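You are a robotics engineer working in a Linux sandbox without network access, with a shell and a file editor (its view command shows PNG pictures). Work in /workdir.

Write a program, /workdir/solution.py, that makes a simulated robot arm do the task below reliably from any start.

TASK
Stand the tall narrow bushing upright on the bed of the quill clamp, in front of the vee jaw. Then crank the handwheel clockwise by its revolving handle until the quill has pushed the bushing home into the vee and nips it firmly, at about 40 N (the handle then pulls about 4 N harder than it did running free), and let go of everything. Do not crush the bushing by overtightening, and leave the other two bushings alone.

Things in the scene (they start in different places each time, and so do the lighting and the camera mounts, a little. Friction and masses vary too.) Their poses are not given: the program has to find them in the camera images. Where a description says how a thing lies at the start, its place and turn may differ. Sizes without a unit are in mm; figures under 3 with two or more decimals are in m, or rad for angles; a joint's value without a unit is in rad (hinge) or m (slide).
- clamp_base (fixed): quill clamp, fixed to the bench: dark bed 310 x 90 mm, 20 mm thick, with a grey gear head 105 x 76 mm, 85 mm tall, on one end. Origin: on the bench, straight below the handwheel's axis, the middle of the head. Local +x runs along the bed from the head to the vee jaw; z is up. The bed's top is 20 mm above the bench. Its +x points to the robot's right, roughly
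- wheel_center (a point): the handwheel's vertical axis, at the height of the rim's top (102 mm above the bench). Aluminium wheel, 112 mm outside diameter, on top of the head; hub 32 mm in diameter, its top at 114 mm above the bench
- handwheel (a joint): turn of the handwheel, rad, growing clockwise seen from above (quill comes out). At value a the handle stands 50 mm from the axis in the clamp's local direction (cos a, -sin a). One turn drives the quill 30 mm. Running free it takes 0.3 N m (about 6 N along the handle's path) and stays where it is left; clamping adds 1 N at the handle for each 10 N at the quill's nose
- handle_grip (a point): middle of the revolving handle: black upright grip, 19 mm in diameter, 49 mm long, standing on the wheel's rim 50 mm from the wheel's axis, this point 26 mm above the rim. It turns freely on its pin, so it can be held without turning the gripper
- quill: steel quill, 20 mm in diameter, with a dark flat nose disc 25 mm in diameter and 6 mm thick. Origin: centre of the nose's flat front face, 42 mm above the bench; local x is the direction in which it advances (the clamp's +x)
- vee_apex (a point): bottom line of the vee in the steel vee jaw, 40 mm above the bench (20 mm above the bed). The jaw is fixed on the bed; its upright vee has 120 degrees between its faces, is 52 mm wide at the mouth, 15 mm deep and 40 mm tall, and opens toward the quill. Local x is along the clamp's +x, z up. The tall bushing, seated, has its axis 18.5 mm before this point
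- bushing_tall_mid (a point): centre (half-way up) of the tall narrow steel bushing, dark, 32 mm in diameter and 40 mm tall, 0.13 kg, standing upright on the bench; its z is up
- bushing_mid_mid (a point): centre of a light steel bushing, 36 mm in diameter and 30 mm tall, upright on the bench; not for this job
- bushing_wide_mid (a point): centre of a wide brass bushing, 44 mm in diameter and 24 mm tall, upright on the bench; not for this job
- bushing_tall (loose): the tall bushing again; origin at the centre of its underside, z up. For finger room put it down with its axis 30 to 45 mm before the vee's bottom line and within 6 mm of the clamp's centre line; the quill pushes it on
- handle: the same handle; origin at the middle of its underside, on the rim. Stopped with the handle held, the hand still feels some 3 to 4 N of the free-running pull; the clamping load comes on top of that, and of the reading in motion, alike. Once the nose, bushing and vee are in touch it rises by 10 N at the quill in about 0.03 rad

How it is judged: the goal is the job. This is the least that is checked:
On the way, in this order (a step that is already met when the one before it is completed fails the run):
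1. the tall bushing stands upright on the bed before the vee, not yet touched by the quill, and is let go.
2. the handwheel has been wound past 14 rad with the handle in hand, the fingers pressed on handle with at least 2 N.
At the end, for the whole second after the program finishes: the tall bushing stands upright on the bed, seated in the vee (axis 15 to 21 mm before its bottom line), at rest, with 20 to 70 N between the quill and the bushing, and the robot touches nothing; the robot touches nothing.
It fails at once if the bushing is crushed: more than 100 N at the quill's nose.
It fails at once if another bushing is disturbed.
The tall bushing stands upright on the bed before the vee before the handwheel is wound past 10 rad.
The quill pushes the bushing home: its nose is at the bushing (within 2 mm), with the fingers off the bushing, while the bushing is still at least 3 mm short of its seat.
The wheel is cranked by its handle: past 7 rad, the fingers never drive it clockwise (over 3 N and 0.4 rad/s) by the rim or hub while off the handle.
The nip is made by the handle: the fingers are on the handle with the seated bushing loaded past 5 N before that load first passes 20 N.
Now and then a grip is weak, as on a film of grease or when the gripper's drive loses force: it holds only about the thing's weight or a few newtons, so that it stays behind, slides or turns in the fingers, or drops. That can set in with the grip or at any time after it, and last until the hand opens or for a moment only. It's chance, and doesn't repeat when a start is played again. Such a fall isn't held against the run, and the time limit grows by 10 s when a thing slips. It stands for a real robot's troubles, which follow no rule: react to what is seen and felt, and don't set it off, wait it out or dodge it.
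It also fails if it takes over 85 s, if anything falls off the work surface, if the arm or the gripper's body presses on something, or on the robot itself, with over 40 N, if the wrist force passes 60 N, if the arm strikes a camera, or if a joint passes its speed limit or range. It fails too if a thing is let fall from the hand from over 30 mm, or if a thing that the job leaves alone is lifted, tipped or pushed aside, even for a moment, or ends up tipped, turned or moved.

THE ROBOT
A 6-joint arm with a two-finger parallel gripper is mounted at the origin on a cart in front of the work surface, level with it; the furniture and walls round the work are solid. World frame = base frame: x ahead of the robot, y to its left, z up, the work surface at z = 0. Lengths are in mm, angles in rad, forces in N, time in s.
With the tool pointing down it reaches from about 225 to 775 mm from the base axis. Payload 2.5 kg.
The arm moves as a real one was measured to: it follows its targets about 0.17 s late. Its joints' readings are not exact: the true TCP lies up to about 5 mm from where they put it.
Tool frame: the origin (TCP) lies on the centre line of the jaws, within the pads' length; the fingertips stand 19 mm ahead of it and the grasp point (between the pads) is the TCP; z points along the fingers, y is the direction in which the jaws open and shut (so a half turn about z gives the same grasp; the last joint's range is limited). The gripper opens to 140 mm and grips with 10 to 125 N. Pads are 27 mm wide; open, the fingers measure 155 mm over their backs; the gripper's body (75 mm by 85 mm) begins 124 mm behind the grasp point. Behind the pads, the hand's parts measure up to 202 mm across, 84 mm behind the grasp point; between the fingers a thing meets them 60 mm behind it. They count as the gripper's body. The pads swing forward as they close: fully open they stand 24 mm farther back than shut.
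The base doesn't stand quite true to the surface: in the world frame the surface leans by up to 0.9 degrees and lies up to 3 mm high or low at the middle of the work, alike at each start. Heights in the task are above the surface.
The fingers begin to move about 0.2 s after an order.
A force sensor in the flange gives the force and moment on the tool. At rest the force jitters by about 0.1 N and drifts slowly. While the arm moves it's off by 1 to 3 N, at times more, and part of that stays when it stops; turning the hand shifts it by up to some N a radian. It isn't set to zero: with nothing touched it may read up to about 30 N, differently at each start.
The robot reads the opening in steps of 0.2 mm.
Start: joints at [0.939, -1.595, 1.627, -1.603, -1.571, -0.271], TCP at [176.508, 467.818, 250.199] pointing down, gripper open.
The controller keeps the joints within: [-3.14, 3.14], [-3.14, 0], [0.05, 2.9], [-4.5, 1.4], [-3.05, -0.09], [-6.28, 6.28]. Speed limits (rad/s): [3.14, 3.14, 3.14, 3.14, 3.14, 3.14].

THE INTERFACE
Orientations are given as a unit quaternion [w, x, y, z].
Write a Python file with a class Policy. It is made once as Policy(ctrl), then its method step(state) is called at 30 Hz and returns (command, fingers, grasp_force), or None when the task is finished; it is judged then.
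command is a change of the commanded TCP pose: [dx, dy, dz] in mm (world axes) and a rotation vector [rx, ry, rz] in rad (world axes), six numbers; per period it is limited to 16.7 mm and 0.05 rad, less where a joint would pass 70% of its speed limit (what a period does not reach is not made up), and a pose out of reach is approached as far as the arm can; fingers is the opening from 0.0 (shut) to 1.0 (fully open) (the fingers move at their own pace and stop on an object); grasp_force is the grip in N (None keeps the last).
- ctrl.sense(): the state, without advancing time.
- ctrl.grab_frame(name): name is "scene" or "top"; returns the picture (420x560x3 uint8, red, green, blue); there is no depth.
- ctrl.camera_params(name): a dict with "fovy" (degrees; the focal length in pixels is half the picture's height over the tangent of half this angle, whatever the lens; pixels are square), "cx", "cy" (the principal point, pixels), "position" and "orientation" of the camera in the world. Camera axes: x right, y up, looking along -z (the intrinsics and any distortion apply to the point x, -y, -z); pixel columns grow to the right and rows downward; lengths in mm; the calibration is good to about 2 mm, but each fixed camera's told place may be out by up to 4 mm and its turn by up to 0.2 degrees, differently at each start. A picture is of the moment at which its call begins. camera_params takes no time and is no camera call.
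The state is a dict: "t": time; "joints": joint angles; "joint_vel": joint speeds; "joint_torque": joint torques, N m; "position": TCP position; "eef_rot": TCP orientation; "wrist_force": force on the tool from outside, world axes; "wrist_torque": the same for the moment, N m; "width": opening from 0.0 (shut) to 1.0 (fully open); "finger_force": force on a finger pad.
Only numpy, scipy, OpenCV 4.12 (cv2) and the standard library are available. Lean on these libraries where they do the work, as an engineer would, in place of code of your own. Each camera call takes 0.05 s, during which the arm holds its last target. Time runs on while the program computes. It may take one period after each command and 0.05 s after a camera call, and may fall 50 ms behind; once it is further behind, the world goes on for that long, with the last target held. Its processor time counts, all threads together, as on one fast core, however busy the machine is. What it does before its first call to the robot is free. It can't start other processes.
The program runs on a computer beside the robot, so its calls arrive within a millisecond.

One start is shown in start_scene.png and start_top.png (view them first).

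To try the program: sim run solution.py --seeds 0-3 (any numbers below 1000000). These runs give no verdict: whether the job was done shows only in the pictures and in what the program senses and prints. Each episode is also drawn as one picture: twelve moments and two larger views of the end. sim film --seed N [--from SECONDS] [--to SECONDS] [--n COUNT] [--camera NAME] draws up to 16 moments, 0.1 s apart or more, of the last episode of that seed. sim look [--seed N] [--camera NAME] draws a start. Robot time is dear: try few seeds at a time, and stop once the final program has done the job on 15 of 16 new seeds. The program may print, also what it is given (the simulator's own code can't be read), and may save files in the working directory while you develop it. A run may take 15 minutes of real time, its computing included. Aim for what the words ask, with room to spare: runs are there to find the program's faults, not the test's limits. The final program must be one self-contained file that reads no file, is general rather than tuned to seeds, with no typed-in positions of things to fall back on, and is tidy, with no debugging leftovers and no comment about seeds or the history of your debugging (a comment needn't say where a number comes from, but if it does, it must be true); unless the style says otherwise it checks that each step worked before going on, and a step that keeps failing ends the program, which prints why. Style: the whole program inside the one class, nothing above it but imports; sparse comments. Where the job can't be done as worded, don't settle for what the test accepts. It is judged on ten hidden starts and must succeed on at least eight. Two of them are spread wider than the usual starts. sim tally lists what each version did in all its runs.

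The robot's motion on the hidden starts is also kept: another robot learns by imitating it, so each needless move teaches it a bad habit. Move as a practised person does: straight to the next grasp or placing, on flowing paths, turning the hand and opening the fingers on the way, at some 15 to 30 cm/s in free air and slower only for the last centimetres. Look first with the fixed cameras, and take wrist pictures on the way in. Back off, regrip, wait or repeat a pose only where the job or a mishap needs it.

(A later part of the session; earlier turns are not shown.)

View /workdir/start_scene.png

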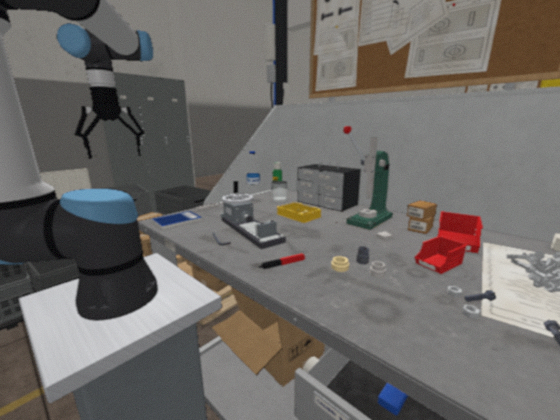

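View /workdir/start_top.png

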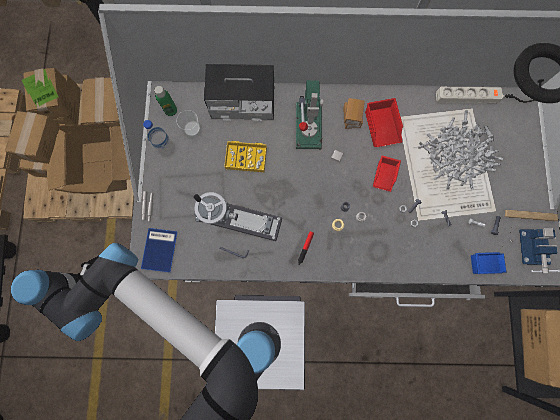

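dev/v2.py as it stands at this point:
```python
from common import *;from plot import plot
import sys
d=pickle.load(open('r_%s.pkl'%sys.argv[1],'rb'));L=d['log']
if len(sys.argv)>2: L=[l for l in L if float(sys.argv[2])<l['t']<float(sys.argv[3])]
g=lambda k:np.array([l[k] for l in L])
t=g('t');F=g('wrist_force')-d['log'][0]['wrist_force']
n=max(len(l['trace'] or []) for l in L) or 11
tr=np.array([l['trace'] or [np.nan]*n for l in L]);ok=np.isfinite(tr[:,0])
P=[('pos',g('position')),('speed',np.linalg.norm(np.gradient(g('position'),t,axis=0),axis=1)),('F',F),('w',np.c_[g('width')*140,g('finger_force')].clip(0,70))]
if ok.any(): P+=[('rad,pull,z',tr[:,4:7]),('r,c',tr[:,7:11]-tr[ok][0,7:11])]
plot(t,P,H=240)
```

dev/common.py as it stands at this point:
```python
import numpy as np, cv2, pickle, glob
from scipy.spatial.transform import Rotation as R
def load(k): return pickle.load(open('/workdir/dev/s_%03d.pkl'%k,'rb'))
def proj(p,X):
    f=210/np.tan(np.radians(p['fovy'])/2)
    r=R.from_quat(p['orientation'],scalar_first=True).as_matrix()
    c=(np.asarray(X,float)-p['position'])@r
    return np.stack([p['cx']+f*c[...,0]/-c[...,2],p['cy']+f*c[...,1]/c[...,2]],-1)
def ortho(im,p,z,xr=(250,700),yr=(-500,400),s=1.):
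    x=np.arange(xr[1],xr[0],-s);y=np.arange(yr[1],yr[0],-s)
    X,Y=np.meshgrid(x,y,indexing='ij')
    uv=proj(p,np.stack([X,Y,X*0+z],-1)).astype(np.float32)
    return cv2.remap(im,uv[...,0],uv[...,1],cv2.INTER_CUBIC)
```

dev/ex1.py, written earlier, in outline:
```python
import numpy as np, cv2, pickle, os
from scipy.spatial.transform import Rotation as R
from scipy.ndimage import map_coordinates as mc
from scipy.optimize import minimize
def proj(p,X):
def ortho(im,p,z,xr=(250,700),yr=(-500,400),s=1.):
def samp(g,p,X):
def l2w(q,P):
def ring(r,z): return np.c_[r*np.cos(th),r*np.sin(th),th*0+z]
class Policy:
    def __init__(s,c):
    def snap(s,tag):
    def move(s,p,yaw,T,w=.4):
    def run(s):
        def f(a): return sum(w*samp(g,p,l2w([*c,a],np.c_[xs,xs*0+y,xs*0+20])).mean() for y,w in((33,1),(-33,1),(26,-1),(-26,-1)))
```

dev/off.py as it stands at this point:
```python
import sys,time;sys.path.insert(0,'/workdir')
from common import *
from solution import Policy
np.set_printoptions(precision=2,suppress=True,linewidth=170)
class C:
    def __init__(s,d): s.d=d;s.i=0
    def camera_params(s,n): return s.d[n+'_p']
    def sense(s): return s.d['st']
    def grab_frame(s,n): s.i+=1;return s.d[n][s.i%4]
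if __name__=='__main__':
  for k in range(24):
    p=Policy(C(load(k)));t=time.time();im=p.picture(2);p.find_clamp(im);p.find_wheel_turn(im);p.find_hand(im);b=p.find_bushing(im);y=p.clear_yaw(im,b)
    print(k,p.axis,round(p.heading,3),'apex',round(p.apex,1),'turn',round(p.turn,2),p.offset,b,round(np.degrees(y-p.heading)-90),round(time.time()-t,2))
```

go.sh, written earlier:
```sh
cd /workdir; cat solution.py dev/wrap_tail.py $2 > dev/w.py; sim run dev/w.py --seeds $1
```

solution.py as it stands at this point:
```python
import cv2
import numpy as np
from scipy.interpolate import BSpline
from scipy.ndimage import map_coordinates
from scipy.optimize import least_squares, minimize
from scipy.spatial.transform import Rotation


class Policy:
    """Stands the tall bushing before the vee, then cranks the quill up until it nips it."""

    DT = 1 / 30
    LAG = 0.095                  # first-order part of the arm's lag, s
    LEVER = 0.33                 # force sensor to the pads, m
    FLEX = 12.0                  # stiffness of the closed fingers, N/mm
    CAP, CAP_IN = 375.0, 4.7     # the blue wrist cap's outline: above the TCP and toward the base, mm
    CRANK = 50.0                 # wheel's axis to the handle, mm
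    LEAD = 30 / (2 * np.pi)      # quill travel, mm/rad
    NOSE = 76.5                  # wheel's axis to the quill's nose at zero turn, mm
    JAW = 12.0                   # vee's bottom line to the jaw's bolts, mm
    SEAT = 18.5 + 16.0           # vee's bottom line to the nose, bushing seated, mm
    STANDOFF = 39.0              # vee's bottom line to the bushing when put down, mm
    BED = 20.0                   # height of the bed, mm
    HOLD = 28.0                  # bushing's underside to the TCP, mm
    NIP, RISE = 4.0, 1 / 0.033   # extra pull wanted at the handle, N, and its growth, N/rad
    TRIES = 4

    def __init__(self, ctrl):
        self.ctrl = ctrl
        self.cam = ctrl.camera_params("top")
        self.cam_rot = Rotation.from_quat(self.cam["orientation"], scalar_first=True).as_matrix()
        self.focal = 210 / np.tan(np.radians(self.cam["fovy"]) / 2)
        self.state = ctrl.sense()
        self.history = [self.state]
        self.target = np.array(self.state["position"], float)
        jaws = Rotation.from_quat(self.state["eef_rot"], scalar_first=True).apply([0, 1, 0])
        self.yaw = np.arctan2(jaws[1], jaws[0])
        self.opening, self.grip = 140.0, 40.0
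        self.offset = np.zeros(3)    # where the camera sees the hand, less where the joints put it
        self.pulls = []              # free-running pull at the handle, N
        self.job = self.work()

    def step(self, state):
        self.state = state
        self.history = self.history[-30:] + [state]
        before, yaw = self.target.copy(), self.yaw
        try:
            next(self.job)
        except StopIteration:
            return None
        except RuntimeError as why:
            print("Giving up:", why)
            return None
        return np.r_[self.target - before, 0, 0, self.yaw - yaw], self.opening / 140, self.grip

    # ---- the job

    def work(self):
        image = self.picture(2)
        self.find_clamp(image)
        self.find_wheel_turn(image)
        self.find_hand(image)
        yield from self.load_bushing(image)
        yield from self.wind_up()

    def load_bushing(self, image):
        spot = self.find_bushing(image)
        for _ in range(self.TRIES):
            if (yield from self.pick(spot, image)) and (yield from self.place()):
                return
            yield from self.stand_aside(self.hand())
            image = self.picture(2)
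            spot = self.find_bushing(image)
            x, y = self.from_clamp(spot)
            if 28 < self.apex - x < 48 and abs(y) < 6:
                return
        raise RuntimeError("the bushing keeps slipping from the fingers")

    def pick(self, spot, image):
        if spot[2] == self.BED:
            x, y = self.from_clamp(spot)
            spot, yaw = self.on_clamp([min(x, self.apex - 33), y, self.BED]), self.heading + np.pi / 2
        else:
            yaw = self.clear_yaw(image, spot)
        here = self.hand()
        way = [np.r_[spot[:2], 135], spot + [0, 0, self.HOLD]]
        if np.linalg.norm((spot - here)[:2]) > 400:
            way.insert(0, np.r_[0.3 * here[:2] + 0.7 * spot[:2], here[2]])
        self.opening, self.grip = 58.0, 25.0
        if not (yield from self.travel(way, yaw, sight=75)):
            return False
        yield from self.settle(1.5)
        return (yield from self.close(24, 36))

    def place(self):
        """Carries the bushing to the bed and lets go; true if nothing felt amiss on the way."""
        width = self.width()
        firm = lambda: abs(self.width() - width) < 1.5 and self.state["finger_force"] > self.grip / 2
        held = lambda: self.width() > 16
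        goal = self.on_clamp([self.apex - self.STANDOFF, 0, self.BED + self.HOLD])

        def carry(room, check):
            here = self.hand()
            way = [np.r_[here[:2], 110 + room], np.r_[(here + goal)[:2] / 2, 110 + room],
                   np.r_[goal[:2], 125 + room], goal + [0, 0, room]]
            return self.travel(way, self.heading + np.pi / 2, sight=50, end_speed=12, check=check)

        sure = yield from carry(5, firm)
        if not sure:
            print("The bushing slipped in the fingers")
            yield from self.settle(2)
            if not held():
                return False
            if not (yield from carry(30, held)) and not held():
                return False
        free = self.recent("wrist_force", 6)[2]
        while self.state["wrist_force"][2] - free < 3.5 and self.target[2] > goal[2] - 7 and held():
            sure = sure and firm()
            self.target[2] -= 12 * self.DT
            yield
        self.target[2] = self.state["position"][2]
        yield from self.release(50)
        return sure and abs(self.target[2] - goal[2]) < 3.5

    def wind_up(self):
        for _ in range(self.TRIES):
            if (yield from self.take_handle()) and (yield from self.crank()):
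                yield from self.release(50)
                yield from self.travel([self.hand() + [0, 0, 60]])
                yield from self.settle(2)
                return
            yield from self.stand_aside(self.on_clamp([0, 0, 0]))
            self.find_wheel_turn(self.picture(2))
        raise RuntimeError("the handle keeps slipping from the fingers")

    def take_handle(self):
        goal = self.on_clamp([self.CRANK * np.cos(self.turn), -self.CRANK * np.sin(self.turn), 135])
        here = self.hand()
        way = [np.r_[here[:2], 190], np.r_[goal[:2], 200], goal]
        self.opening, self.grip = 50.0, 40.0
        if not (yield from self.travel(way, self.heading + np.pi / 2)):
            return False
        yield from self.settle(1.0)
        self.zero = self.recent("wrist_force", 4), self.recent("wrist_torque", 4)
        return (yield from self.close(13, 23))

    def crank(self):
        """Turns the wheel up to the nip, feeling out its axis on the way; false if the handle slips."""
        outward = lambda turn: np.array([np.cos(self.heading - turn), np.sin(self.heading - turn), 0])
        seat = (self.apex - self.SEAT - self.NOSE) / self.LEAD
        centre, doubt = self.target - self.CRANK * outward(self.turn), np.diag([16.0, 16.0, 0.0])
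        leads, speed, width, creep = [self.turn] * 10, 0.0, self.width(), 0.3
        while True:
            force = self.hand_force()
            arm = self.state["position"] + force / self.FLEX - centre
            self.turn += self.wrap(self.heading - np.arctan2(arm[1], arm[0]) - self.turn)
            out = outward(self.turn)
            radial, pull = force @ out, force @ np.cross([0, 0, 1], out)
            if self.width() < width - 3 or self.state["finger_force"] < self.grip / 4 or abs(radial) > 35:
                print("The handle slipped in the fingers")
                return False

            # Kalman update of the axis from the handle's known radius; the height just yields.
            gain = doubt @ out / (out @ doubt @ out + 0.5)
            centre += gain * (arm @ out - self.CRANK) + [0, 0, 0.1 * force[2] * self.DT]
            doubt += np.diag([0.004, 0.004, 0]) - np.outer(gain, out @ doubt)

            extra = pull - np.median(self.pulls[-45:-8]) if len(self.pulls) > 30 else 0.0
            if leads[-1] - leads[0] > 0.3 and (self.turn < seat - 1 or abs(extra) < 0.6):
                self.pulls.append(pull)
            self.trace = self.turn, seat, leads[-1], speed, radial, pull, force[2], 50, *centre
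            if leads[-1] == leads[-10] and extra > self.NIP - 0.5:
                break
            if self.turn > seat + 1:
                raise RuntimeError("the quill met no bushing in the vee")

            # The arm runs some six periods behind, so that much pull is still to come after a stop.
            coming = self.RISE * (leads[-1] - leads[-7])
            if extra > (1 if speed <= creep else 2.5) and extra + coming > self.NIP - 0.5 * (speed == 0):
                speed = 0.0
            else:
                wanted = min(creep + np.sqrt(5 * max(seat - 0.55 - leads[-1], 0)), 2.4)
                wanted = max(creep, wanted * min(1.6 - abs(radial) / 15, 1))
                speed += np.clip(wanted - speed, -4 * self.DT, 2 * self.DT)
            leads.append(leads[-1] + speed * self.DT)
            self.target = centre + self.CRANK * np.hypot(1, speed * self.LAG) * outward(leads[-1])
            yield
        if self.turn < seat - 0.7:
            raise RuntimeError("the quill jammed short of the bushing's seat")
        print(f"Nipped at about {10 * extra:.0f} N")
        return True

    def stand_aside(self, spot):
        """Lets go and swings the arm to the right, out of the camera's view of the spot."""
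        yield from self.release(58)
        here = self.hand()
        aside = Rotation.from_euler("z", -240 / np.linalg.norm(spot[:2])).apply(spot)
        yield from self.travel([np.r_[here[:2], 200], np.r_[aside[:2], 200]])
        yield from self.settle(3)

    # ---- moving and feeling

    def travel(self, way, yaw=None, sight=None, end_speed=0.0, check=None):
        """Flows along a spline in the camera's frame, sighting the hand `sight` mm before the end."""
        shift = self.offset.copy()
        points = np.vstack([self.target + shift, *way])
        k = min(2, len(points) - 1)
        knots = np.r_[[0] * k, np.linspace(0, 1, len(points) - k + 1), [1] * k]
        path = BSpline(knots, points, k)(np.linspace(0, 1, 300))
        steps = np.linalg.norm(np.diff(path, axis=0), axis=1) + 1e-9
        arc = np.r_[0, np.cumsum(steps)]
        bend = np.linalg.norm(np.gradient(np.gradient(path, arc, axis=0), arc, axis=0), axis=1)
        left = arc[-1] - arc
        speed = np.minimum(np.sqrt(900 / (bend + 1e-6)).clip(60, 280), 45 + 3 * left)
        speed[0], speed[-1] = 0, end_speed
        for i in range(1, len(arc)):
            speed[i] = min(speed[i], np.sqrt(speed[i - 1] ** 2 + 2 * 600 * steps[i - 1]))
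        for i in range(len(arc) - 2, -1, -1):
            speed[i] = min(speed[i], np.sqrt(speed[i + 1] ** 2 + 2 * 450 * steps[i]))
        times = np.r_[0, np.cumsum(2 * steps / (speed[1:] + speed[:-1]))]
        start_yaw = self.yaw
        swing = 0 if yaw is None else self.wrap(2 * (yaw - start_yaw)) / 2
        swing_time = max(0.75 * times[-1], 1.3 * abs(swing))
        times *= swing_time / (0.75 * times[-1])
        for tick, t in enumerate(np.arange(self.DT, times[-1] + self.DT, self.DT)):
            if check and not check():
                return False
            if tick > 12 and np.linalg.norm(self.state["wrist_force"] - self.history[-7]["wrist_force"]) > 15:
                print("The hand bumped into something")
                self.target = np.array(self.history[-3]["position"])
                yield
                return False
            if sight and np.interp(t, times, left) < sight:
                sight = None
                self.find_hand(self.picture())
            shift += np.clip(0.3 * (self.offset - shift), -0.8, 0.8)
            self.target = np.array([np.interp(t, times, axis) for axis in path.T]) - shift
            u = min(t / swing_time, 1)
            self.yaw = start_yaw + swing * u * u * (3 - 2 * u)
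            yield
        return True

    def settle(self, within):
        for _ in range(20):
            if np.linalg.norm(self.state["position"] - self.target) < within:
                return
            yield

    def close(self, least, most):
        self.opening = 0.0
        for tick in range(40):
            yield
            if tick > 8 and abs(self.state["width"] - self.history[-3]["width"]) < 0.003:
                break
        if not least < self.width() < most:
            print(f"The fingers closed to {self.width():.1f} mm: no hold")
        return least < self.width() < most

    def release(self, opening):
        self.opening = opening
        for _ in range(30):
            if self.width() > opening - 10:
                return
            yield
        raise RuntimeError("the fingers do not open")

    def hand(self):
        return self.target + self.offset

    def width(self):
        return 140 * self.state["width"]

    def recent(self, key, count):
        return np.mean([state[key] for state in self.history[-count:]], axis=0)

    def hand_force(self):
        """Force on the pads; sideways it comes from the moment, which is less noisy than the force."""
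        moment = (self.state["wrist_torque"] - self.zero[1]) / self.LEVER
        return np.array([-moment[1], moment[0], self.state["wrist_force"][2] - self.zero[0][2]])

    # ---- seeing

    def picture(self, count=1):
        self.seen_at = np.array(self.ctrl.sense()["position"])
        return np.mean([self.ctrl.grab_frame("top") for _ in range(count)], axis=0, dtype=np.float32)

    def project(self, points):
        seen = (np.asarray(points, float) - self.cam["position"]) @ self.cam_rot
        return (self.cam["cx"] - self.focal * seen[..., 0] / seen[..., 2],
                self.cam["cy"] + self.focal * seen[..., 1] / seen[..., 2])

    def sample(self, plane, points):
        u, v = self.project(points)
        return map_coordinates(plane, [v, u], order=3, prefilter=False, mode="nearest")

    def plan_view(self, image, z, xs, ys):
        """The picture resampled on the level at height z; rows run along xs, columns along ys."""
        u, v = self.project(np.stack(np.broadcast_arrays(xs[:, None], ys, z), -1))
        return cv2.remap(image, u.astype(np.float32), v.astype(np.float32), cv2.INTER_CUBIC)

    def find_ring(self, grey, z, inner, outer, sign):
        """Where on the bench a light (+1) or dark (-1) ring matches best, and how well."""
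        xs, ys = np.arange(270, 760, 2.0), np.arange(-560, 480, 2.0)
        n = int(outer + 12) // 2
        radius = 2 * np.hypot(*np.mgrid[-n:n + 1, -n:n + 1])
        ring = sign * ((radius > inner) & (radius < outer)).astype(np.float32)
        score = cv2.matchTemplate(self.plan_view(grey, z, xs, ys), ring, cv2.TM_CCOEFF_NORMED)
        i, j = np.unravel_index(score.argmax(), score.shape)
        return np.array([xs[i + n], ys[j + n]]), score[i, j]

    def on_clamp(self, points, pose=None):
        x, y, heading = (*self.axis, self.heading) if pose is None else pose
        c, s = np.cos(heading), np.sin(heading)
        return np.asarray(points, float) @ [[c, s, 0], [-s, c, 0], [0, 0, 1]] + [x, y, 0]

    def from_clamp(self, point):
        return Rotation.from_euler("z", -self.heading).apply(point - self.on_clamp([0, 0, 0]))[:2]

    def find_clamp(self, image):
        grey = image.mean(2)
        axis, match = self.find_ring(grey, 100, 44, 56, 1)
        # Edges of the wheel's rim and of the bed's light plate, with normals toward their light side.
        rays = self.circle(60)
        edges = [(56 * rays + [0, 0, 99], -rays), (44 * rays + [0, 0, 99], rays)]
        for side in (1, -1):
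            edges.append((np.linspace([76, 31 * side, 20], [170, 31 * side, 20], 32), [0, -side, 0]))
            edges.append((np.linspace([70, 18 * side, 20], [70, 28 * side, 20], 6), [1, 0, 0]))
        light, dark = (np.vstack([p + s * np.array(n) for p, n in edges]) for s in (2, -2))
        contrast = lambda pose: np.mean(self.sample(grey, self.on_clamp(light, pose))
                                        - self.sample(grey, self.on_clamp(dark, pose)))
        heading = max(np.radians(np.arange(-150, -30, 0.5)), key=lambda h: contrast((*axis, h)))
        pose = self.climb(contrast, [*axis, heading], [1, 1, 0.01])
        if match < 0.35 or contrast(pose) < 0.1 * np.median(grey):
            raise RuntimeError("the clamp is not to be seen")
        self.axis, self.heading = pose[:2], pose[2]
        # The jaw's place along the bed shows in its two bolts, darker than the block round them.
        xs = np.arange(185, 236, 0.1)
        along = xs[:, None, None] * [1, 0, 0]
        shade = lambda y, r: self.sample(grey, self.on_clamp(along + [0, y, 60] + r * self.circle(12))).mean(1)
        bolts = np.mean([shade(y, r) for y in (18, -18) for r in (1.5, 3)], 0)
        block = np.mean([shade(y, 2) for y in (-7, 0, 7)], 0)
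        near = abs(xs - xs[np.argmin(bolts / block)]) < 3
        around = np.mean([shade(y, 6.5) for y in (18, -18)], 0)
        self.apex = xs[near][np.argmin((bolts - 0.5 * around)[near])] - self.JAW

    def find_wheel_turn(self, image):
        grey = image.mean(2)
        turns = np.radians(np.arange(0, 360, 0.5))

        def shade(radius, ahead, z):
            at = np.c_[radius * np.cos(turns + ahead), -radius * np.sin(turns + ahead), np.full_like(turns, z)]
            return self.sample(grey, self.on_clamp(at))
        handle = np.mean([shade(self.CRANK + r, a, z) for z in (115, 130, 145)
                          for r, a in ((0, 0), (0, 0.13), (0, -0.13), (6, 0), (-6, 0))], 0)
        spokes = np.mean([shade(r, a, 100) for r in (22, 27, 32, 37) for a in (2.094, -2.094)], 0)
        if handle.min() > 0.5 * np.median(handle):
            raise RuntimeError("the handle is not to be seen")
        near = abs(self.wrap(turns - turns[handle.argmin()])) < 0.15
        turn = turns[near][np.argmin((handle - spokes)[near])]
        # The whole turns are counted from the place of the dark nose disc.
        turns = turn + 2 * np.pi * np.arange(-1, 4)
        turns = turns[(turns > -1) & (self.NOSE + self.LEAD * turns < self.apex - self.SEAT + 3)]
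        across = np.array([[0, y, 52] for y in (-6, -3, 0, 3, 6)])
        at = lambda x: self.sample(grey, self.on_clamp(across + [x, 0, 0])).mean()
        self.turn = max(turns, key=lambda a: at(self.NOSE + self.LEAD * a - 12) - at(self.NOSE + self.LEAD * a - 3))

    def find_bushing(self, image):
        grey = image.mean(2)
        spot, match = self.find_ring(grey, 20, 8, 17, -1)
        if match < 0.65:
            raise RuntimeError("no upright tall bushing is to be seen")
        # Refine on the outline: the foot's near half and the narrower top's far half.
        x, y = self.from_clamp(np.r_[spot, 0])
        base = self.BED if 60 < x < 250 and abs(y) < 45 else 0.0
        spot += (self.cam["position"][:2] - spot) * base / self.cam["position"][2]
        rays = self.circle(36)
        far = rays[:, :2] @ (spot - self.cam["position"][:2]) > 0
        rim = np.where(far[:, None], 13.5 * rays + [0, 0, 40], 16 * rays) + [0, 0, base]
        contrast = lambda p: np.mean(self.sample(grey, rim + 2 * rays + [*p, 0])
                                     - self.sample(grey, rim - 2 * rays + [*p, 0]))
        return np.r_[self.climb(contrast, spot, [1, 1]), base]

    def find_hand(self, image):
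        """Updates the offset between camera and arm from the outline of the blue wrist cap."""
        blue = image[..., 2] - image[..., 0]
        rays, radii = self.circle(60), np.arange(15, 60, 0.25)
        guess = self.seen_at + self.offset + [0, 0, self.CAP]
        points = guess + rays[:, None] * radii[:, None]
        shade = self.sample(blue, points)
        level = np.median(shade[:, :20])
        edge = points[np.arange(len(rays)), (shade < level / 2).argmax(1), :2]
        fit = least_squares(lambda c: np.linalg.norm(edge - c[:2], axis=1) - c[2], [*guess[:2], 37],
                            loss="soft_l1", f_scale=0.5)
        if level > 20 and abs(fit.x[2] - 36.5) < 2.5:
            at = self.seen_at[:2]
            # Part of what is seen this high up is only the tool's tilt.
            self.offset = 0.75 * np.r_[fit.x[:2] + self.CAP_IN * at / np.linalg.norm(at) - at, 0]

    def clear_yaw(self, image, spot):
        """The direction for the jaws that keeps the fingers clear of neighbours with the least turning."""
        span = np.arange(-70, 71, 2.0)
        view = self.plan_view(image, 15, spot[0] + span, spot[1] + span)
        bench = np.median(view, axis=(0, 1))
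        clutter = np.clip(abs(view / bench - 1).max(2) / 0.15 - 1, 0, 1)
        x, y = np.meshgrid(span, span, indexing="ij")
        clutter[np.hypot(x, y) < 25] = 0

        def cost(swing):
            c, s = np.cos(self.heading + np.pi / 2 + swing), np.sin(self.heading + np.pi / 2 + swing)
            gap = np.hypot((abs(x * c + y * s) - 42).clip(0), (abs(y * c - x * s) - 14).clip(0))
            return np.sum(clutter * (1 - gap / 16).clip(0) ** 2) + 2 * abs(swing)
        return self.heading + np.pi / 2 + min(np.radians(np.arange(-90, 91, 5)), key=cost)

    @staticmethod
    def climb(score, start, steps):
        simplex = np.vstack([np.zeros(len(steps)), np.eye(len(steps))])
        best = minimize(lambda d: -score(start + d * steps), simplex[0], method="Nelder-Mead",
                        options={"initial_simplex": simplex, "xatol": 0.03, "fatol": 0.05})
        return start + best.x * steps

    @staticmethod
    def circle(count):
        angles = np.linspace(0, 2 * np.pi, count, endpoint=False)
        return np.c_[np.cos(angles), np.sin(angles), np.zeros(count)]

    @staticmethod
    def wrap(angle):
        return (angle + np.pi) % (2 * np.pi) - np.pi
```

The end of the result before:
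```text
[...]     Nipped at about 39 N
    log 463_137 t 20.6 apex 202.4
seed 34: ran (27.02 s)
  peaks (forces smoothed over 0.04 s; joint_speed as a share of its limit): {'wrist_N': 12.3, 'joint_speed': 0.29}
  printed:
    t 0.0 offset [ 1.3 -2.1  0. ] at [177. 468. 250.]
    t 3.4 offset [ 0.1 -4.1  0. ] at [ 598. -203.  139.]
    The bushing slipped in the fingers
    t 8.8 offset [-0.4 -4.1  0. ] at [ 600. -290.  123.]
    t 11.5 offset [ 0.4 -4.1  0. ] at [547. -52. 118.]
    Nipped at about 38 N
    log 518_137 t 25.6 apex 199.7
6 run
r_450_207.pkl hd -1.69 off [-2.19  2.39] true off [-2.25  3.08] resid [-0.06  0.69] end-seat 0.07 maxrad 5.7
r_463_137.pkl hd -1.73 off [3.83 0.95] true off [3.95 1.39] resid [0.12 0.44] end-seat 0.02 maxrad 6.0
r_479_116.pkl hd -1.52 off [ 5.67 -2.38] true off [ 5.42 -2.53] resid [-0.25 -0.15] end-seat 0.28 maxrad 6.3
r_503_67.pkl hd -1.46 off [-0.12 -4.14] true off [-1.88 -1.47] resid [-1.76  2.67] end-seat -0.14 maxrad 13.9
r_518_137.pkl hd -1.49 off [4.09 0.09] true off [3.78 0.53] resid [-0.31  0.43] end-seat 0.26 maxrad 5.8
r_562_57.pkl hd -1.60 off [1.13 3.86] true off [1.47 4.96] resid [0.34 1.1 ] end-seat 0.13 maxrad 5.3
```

```bash
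cd /workdir/dev; python3 v2.py 518_137; cat > fin.py <<'E'
from common import *;from ex1 import l2w
import sys,os
L=[]
for f in sorted(glob.glob('r_*.pkl'),key=os.path.getmtime)[-int(sys.argv[1]):]:
    d=pickle.load(open(f,'rb'));q=[*d['axis'],d['heading']];row=[]
    X,Y=np.meshgrid(np.arange(100,250,.6),np.arange(60,-60,-.6))
    uv=proj(d['P']['top'],l2w(q,np.stack([X,Y,X*0+50],-1))).astype(np.float32)
    a=cv2.remap(d['fin']['top'],uv[...,0],uv[...,1],cv2.INTER_CUBIC);cv2.circle(a,(int((d['apex']-18.5-100)/.6),100),27,(255,0,0))
    c=proj(d['P']['scene'],l2w(q,[140,0,50]));b=cv2.resize(cv2.getRectSubPix(d['fin']['scene'],(50,40),tuple(c)),None,fx=5,fy=5,interpolation=cv2.INTER_CUBIC)
    im=np.clip(np.hstack([a,b])*1.3,0,255).astype(np.uint8);cv2.putText(im,f,(3,14),0,.5,(255,255,0));L.append(im)
while len(L)%4: L.append(L[0]*0)
cv2.imwrite('z2.png',np.vstack([np.hstack(L[i:i+4]) for i in range(0,len(L),4)])[...,::-1])
E
python3 fin.py 6
```

View /workdir/dev/z.png

View /workdir/dev/z2.png

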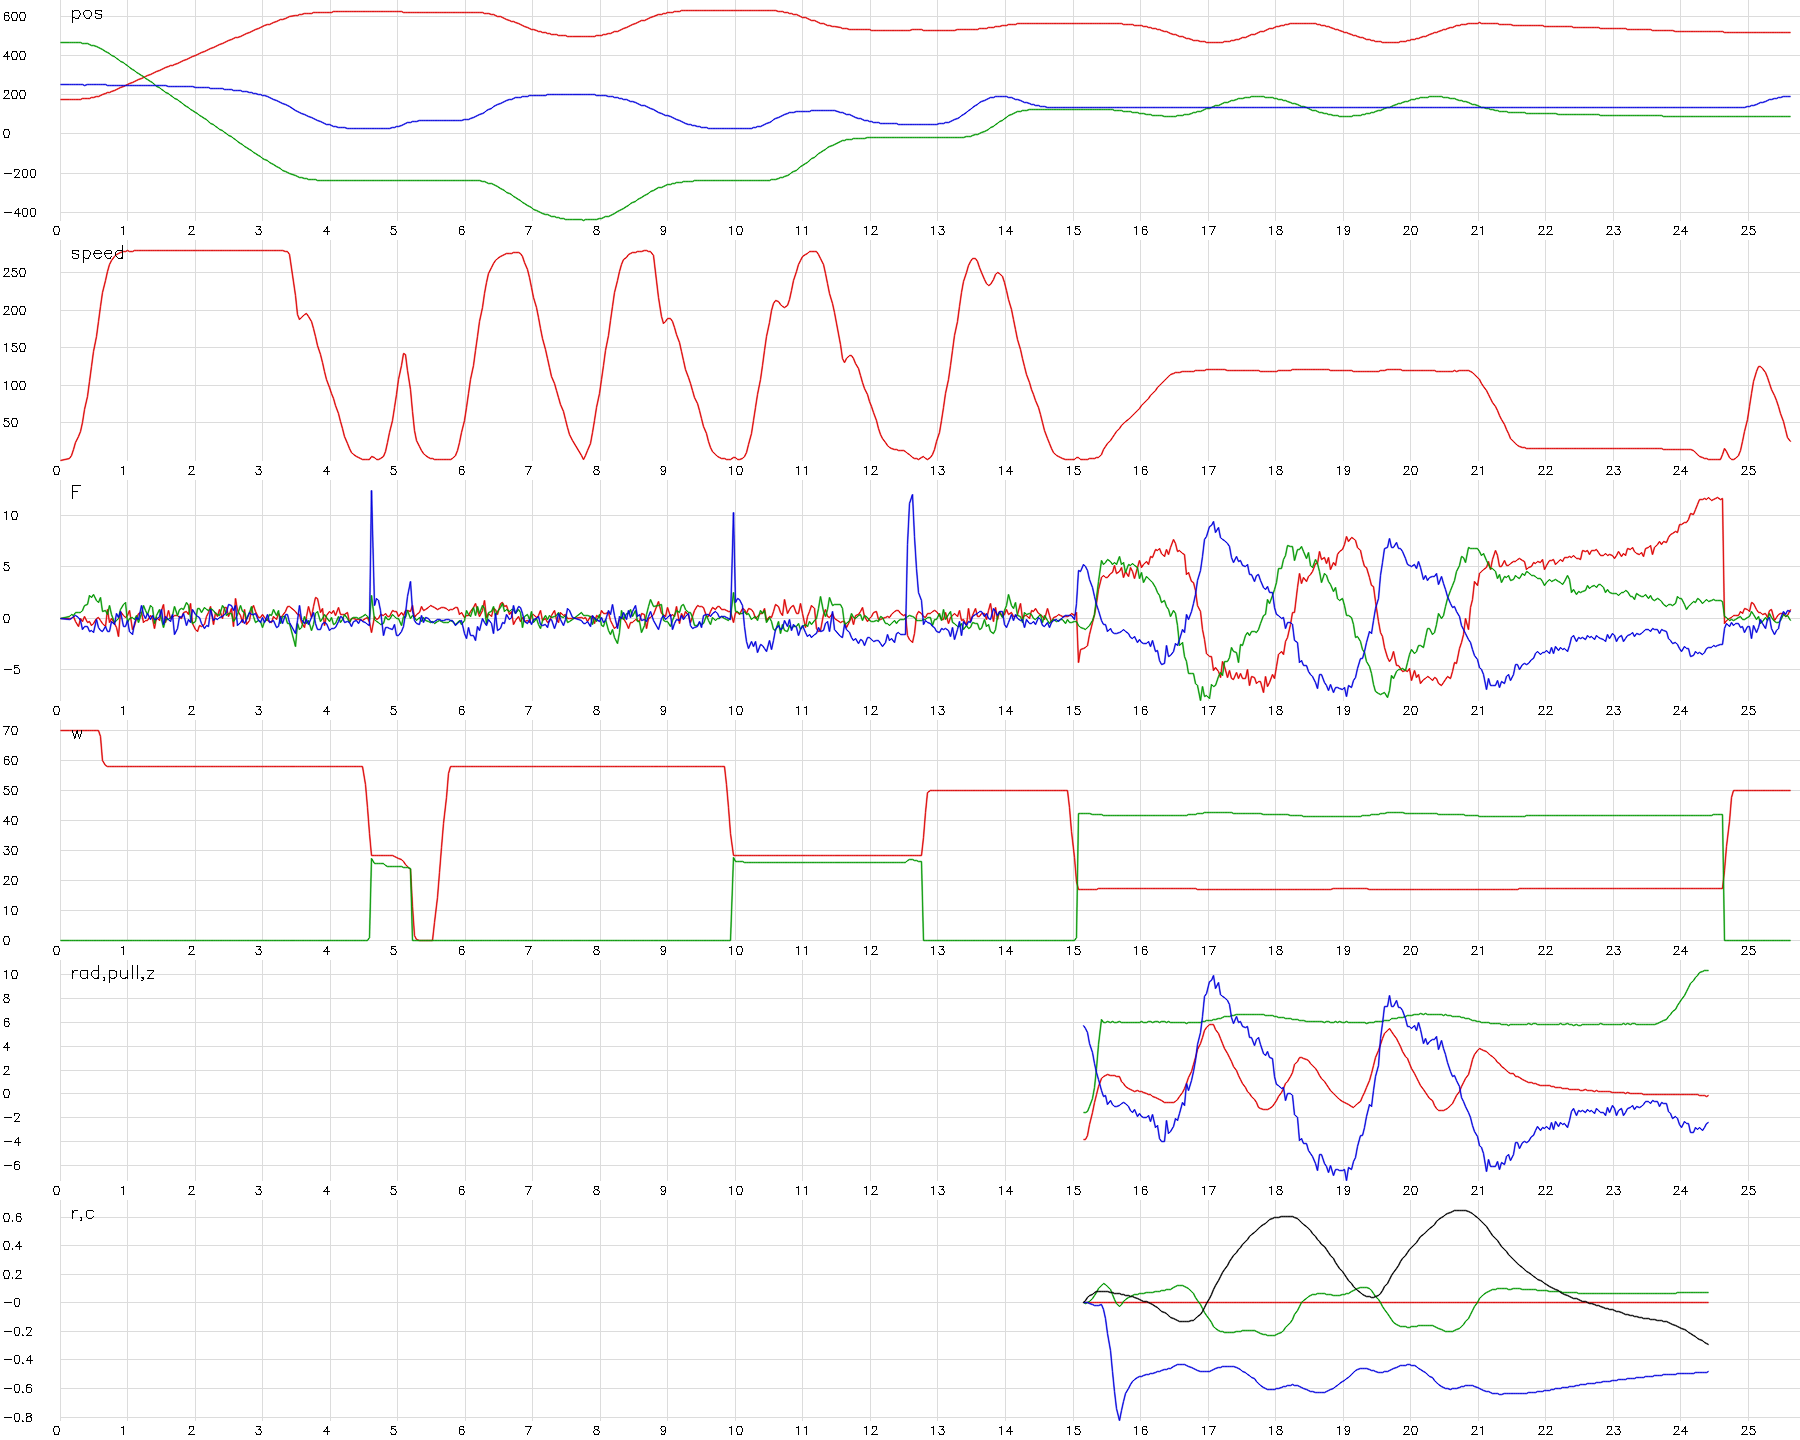

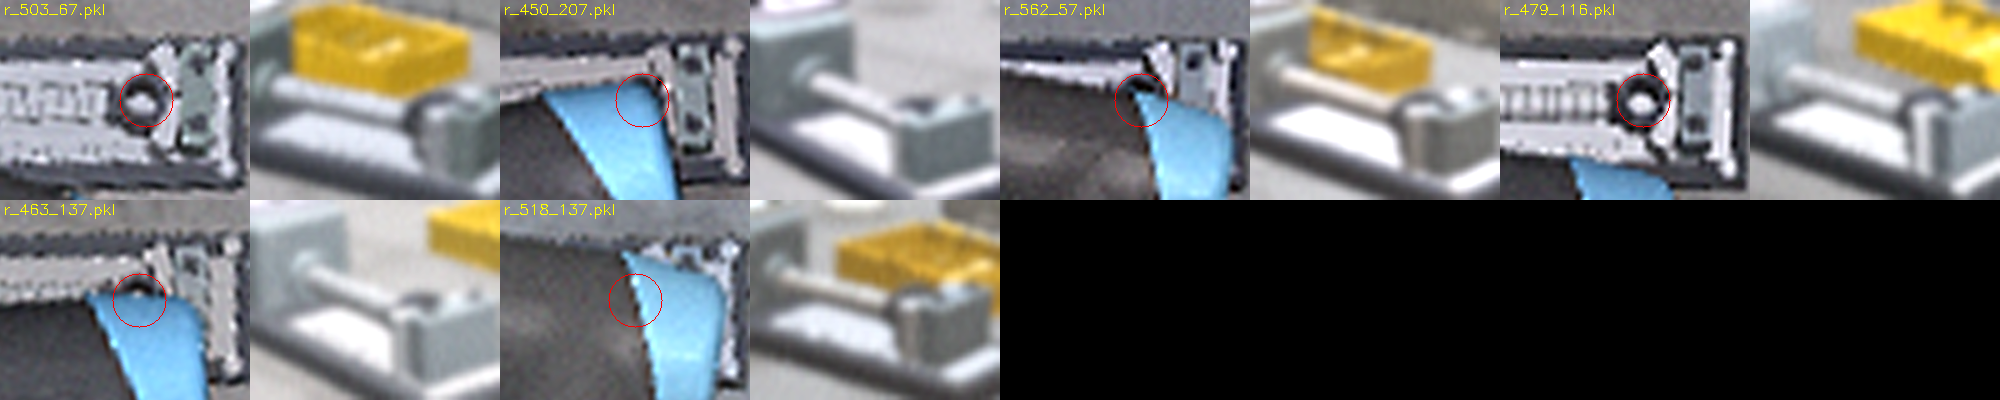

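```bash
cd /workdir; python3 - <<'E'
s=open('solution.py').read()
s=s.replace('''        aside = Rotation.from_euler("z", -240 / np.linalg.norm(spot[:2])).apply(spot)
        yield from self.travel([np.r_[here[:2], 200], np.r_[aside[:2], 200]])
''','''        reach = np.linalg.norm(spot[:2])
        bearing = max(np.arctan2(spot[1], spot[0]) - 240 / reach, -1.1)
        yield from self.travel([np.r_[here[:2], 215], [reach * np.cos(bearing), reach * np.sin(bearing), 200]])
''')
open('solution.py','w').write(s)
E
cd dev; cat > drop.py <<'E'

B2=Policy
class Policy(B2):
    t0=None
    def step(s,st):
        r=super().step(st)
        if r is None: return r
        if s.t0 is None and st['finger_force']>10:
            s.t0=st['t']+{503:.55,479:.85,562:1.15,450:1.55}.get(round(s.axis[0]),1.0);print('drop at',s.t0)
        if s.t0 and 0<st['t']-s.t0<.3: return r[0],max(r[1],31/140),r[2]
        return r
E
sh go.sh 26,30,31,32 dev/drop.py | grep -v offset
cat > v3.py <<'E'
from common import *
import sys,os
L=[]
for f in sorted(glob.glob('r_*.pkl'),key=os.path.getmtime)[-int(sys.argv[1]):]:
    d=pickle.load(open(f,'rb'));P=[p for p in d['pics'][1:] if p['st']['position'][2]>190]
    im=P[0]['top'] if P else d['fin']['top']
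    L.append(ortho(im,d['P']['top'],20,xr=(300,700),yr=(-450,300),s=.8))
while len(L)%2: L.append(L[0]*0)
cv2.imwrite('z.png',np.vstack([np.hstack(L[i:i+2]) for i in range(0,len(L),2)])[...,::-1])
E
python3 v3.py 4
```

View /workdir/dev/z.png

```text
seed 26: ran (14.37 s)
  peaks (forces smoothed over 0.04 s; joint_speed as a share of its limit): {'wrist_N': 5.94, 'joint_speed': 0.4}
  printed:
    drop at 4.8332999999999995
    The bushing slipped in the fingers
    The fingers closed to 0.0 mm: no hold
    Giving up: no upright tall bushing is to be seen
    log 503_67 t 12.9 apex 206.3
seed 30: ran (28.05 s)
  peaks (forces smoothed over 0.04 s; joint_speed as a share of its limit): {'wrist_N': 15.84, 'joint_speed': 0.51}
  printed:
    drop at 5.4666999999999994
    The bushing slipped in the fingers
    Nipped at about 42 N
    log 479_116 t 26.6 apex 204.8
seed 31: ran (26.17 s)
  peaks (forces smoothed over 0.04 s; joint_speed as a share of its limit): {'wrist_N': 10.8, 'joint_speed': 0.31}
  printed:
    drop at 5.800000000000001
    The bushing slipped in the fingers
    Nipped at about 37 N
    log 562_57 t 24.8 apex 203.5
seed 32: ran (26.95 s)
  peaks (forces smoothed over 0.04 s; joint_speed as a share of its limit): {'wrist_N': 12.81, 'joint_speed': 0.28}
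  printed:
    drop at 6.1667
    The bushing slipped in the fingers
    Nipped at about 41 N
    log 450_207 t 25.6 apex 204.3
seed 26 drawn, picture: /workdir/pics/film_42_26.png
seed 30 drawn, picture: /workdir/pics/film_42_30.png
seed 31 drawn, picture: /workdir/pics/film_42_31.png
seed 32 drawn, picture: /workdir/pics/film_42_32.png
4 run
```

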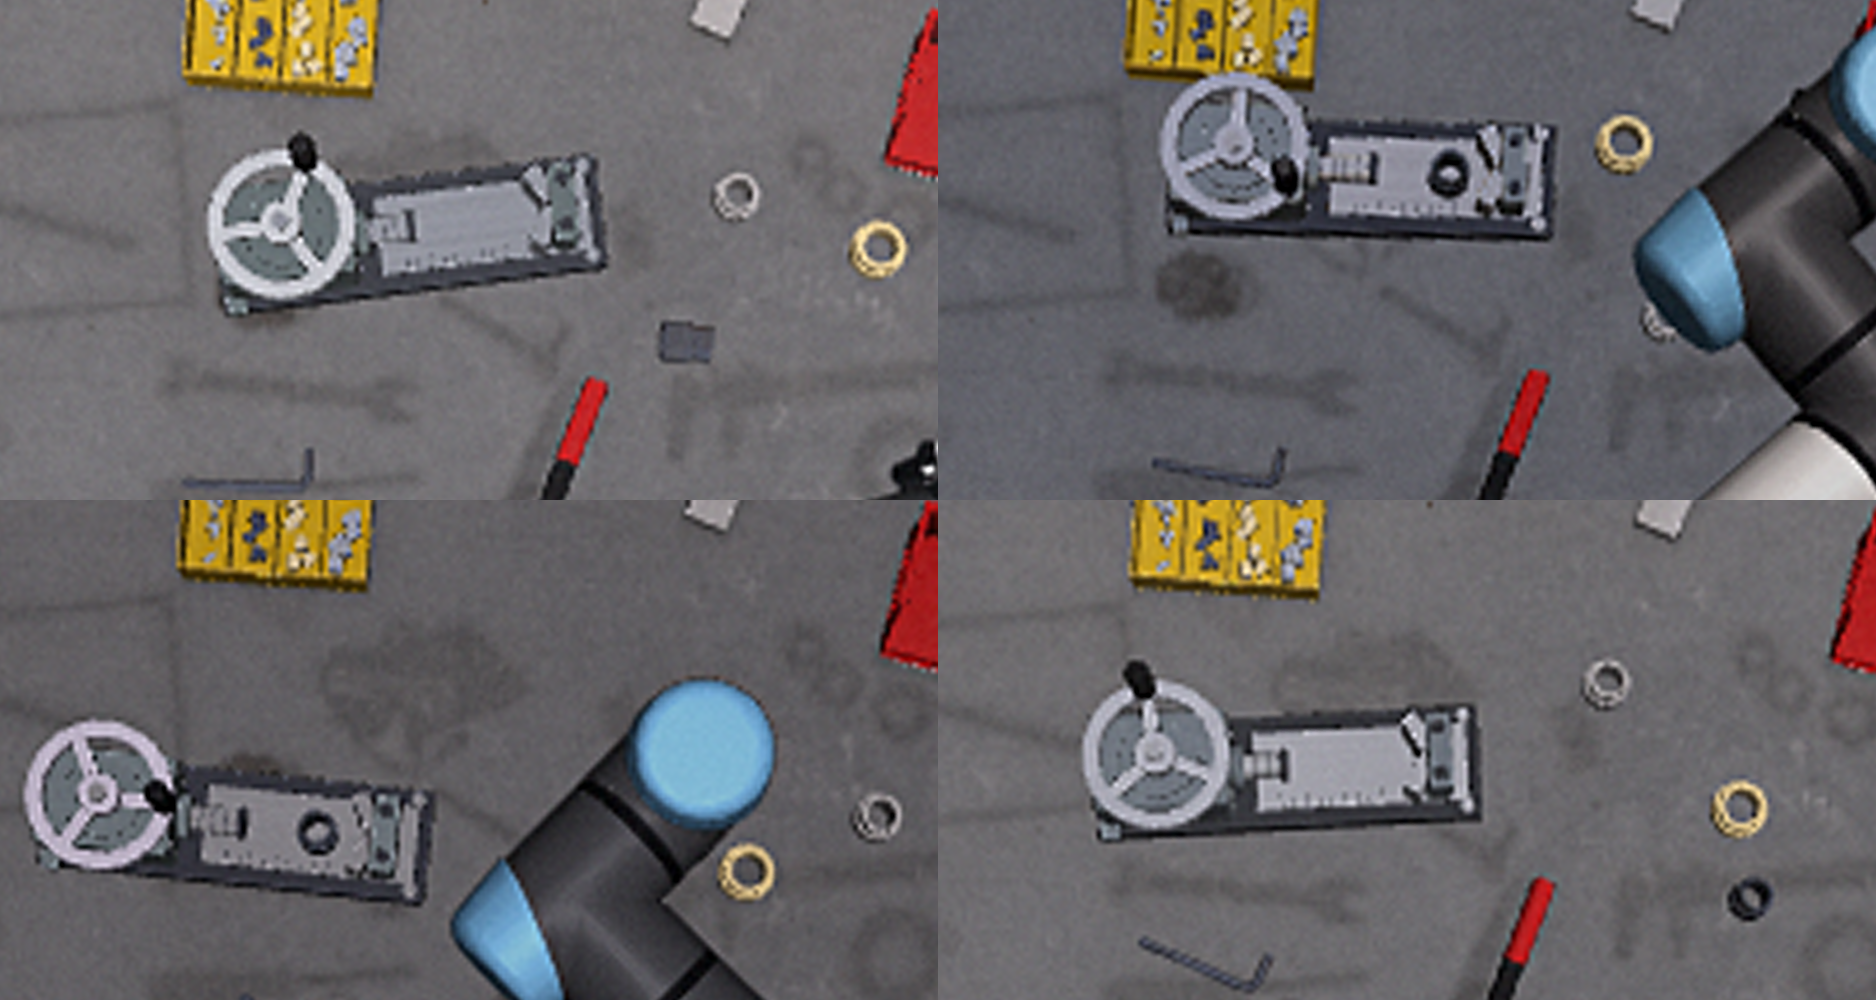

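```bash
cd /workdir/dev; cp r_503_67.pkl keep_lying.pkl; cp r_479_116.pkl keep_a.pkl; cp r_562_57.pkl keep_b.pkl; cp r_450_207.pkl keep_c.pkl; python3 -c "
from off import *
d=pickle.load(open('keep_lying.pkl','rb'))
print([l['position'] for l in d['log'] if l['op']==0][::25])
for k in range(24):
    p=Policy(C(load(k)));im=p.picture(2);g=im.mean(2);s,m=p.find_ring(g,20,8,17,-1);u,v=p.project([*s,20]);cv2.circle(g,(int(u),int(v)),9,float(np.median(g[int(v)-10:int(v)+10,int(u)-10:int(u)+10])),-1)
    w,mw=p.find_ring(g,100,44,56,1);u,v=p.project([*w,100]);g2=g.copy();cv2.circle(g2,(int(u),int(v)),20,100.,-1)
    print(s,round(m,2),*p.find_ring(g,20,8,17,-1),'| wheel',round(mw,2),*p.find_ring(g2,100,44,56,1))
"
```

```text
[array([ 365.39, -249.07,   29.46]), array([ 366.71, -247.86,   52.93]), array([ 583.79, -347.7 ,   28.14])]
[ 432. -320.] 0.82 [ 578. -346.] 0.6505737 | wheel 0.56 [ 562. -188.] 0.23423173
[ 572. -218.] 0.81 [ 582. -352.] 0.6411677 | wheel 0.58 [616. 390.] 0.22984624
[ 372. -328.] 0.83 [ 582. -356.] 0.64000875 | wheel 0.54 [406. 340.] 0.22599289
[ 550. -224.] 0.81 [ 584. -352.] 0.6753792 | wheel 0.55 [410. 346.] 0.22106187
[ 552. -144.] 0.81 [ 576. -348.] 0.6401507 | wheel 0.56 [608. 390.] 0.21567659
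[ 398. -328.] 0.83 [ 580. -352.] 0.652766 | wheel 0.56 [502. 290.] 0.21479993
[ 414. -270.] 0.82 [ 582. -352.] 0.6330069 | wheel 0.53 [500. 292.] 0.22470781
[ 430. -184.] 0.84 [ 580. -352.] 0.622607 | wheel 0.53 [500. 272.] 0.2267161
[ 490. -266.] 0.82 [ 584. -352.] 0.6293719 | wheel 0.55 [ 552. -142.] 0.21414387
[ 512. -236.] 0.79 [ 580. -356.] 0.6467781 | wheel 0.62 [632. 386.] 0.22003585
[ 606. -190.] 0.78 [ 574. -354.] 0.62484396 | wheel 0.55 [ 434. -212.] 0.25172472
[ 434. -358.] 0.83 [ 580. -350.] 0.63403684 | wheel 0.59 [ 446. -146.] 0.21744685
[ 628. -290.] 0.79 [ 580. -350.] 0.630957 | wheel 0.6 [502. 290.] 0.24124046
[ 484. -170.] 0.84 [ 588. -352.] 0.6625701 | wheel 0.58 [ 338. -408.] 0.27132452
[ 382. -332.] 0.82 [ 550. -374.] 0.5423815 | wheel 0.56 [630. 392.] 0.23005207
[ 474. -330.] 0.81 [ 580. -350.] 0.63713247 | wheel 0.56 [632. 390.] 0.21705212
[ 444. -342.] 0.82 [ 576. -356.] 0.62259924 | wheel 0.51 [628. 384.] 0.22966239
[ 396. -354.] 0.81 [ 576. -350.] 0.62554663 | wheel 0.54 [442.  78.] 0.25767544
[ 530. -240.] 0.81 [ 580. -346.] 0.66165376 | wheel 0.56 [406. 346.] 0.23217607
[ 564. -350.] 0.77 [386.  -8.] 0.54086506 | wheel 0.59 [406. 346.] 0.23094083
[ 352. -310.] 0.79 [384. -16.] 0.5453051 | wheel 0.53 [ 514. -118.] 0.28386098
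[ 500. -380.] 0.78 [ 586. -348.] 0.64890385 | wheel 0.54 [384.   6.] 0.21842931
[ 364. -318.] 0.8 [ 580. -358.] 0.5501169 | wheel 0.52 [446.  72.] 0.25681418
[ 512. -316.] 0.77 [ 580. -356.] 0.6471214 | wheel 0.57 [ 450. -198.] 0.22784883
```

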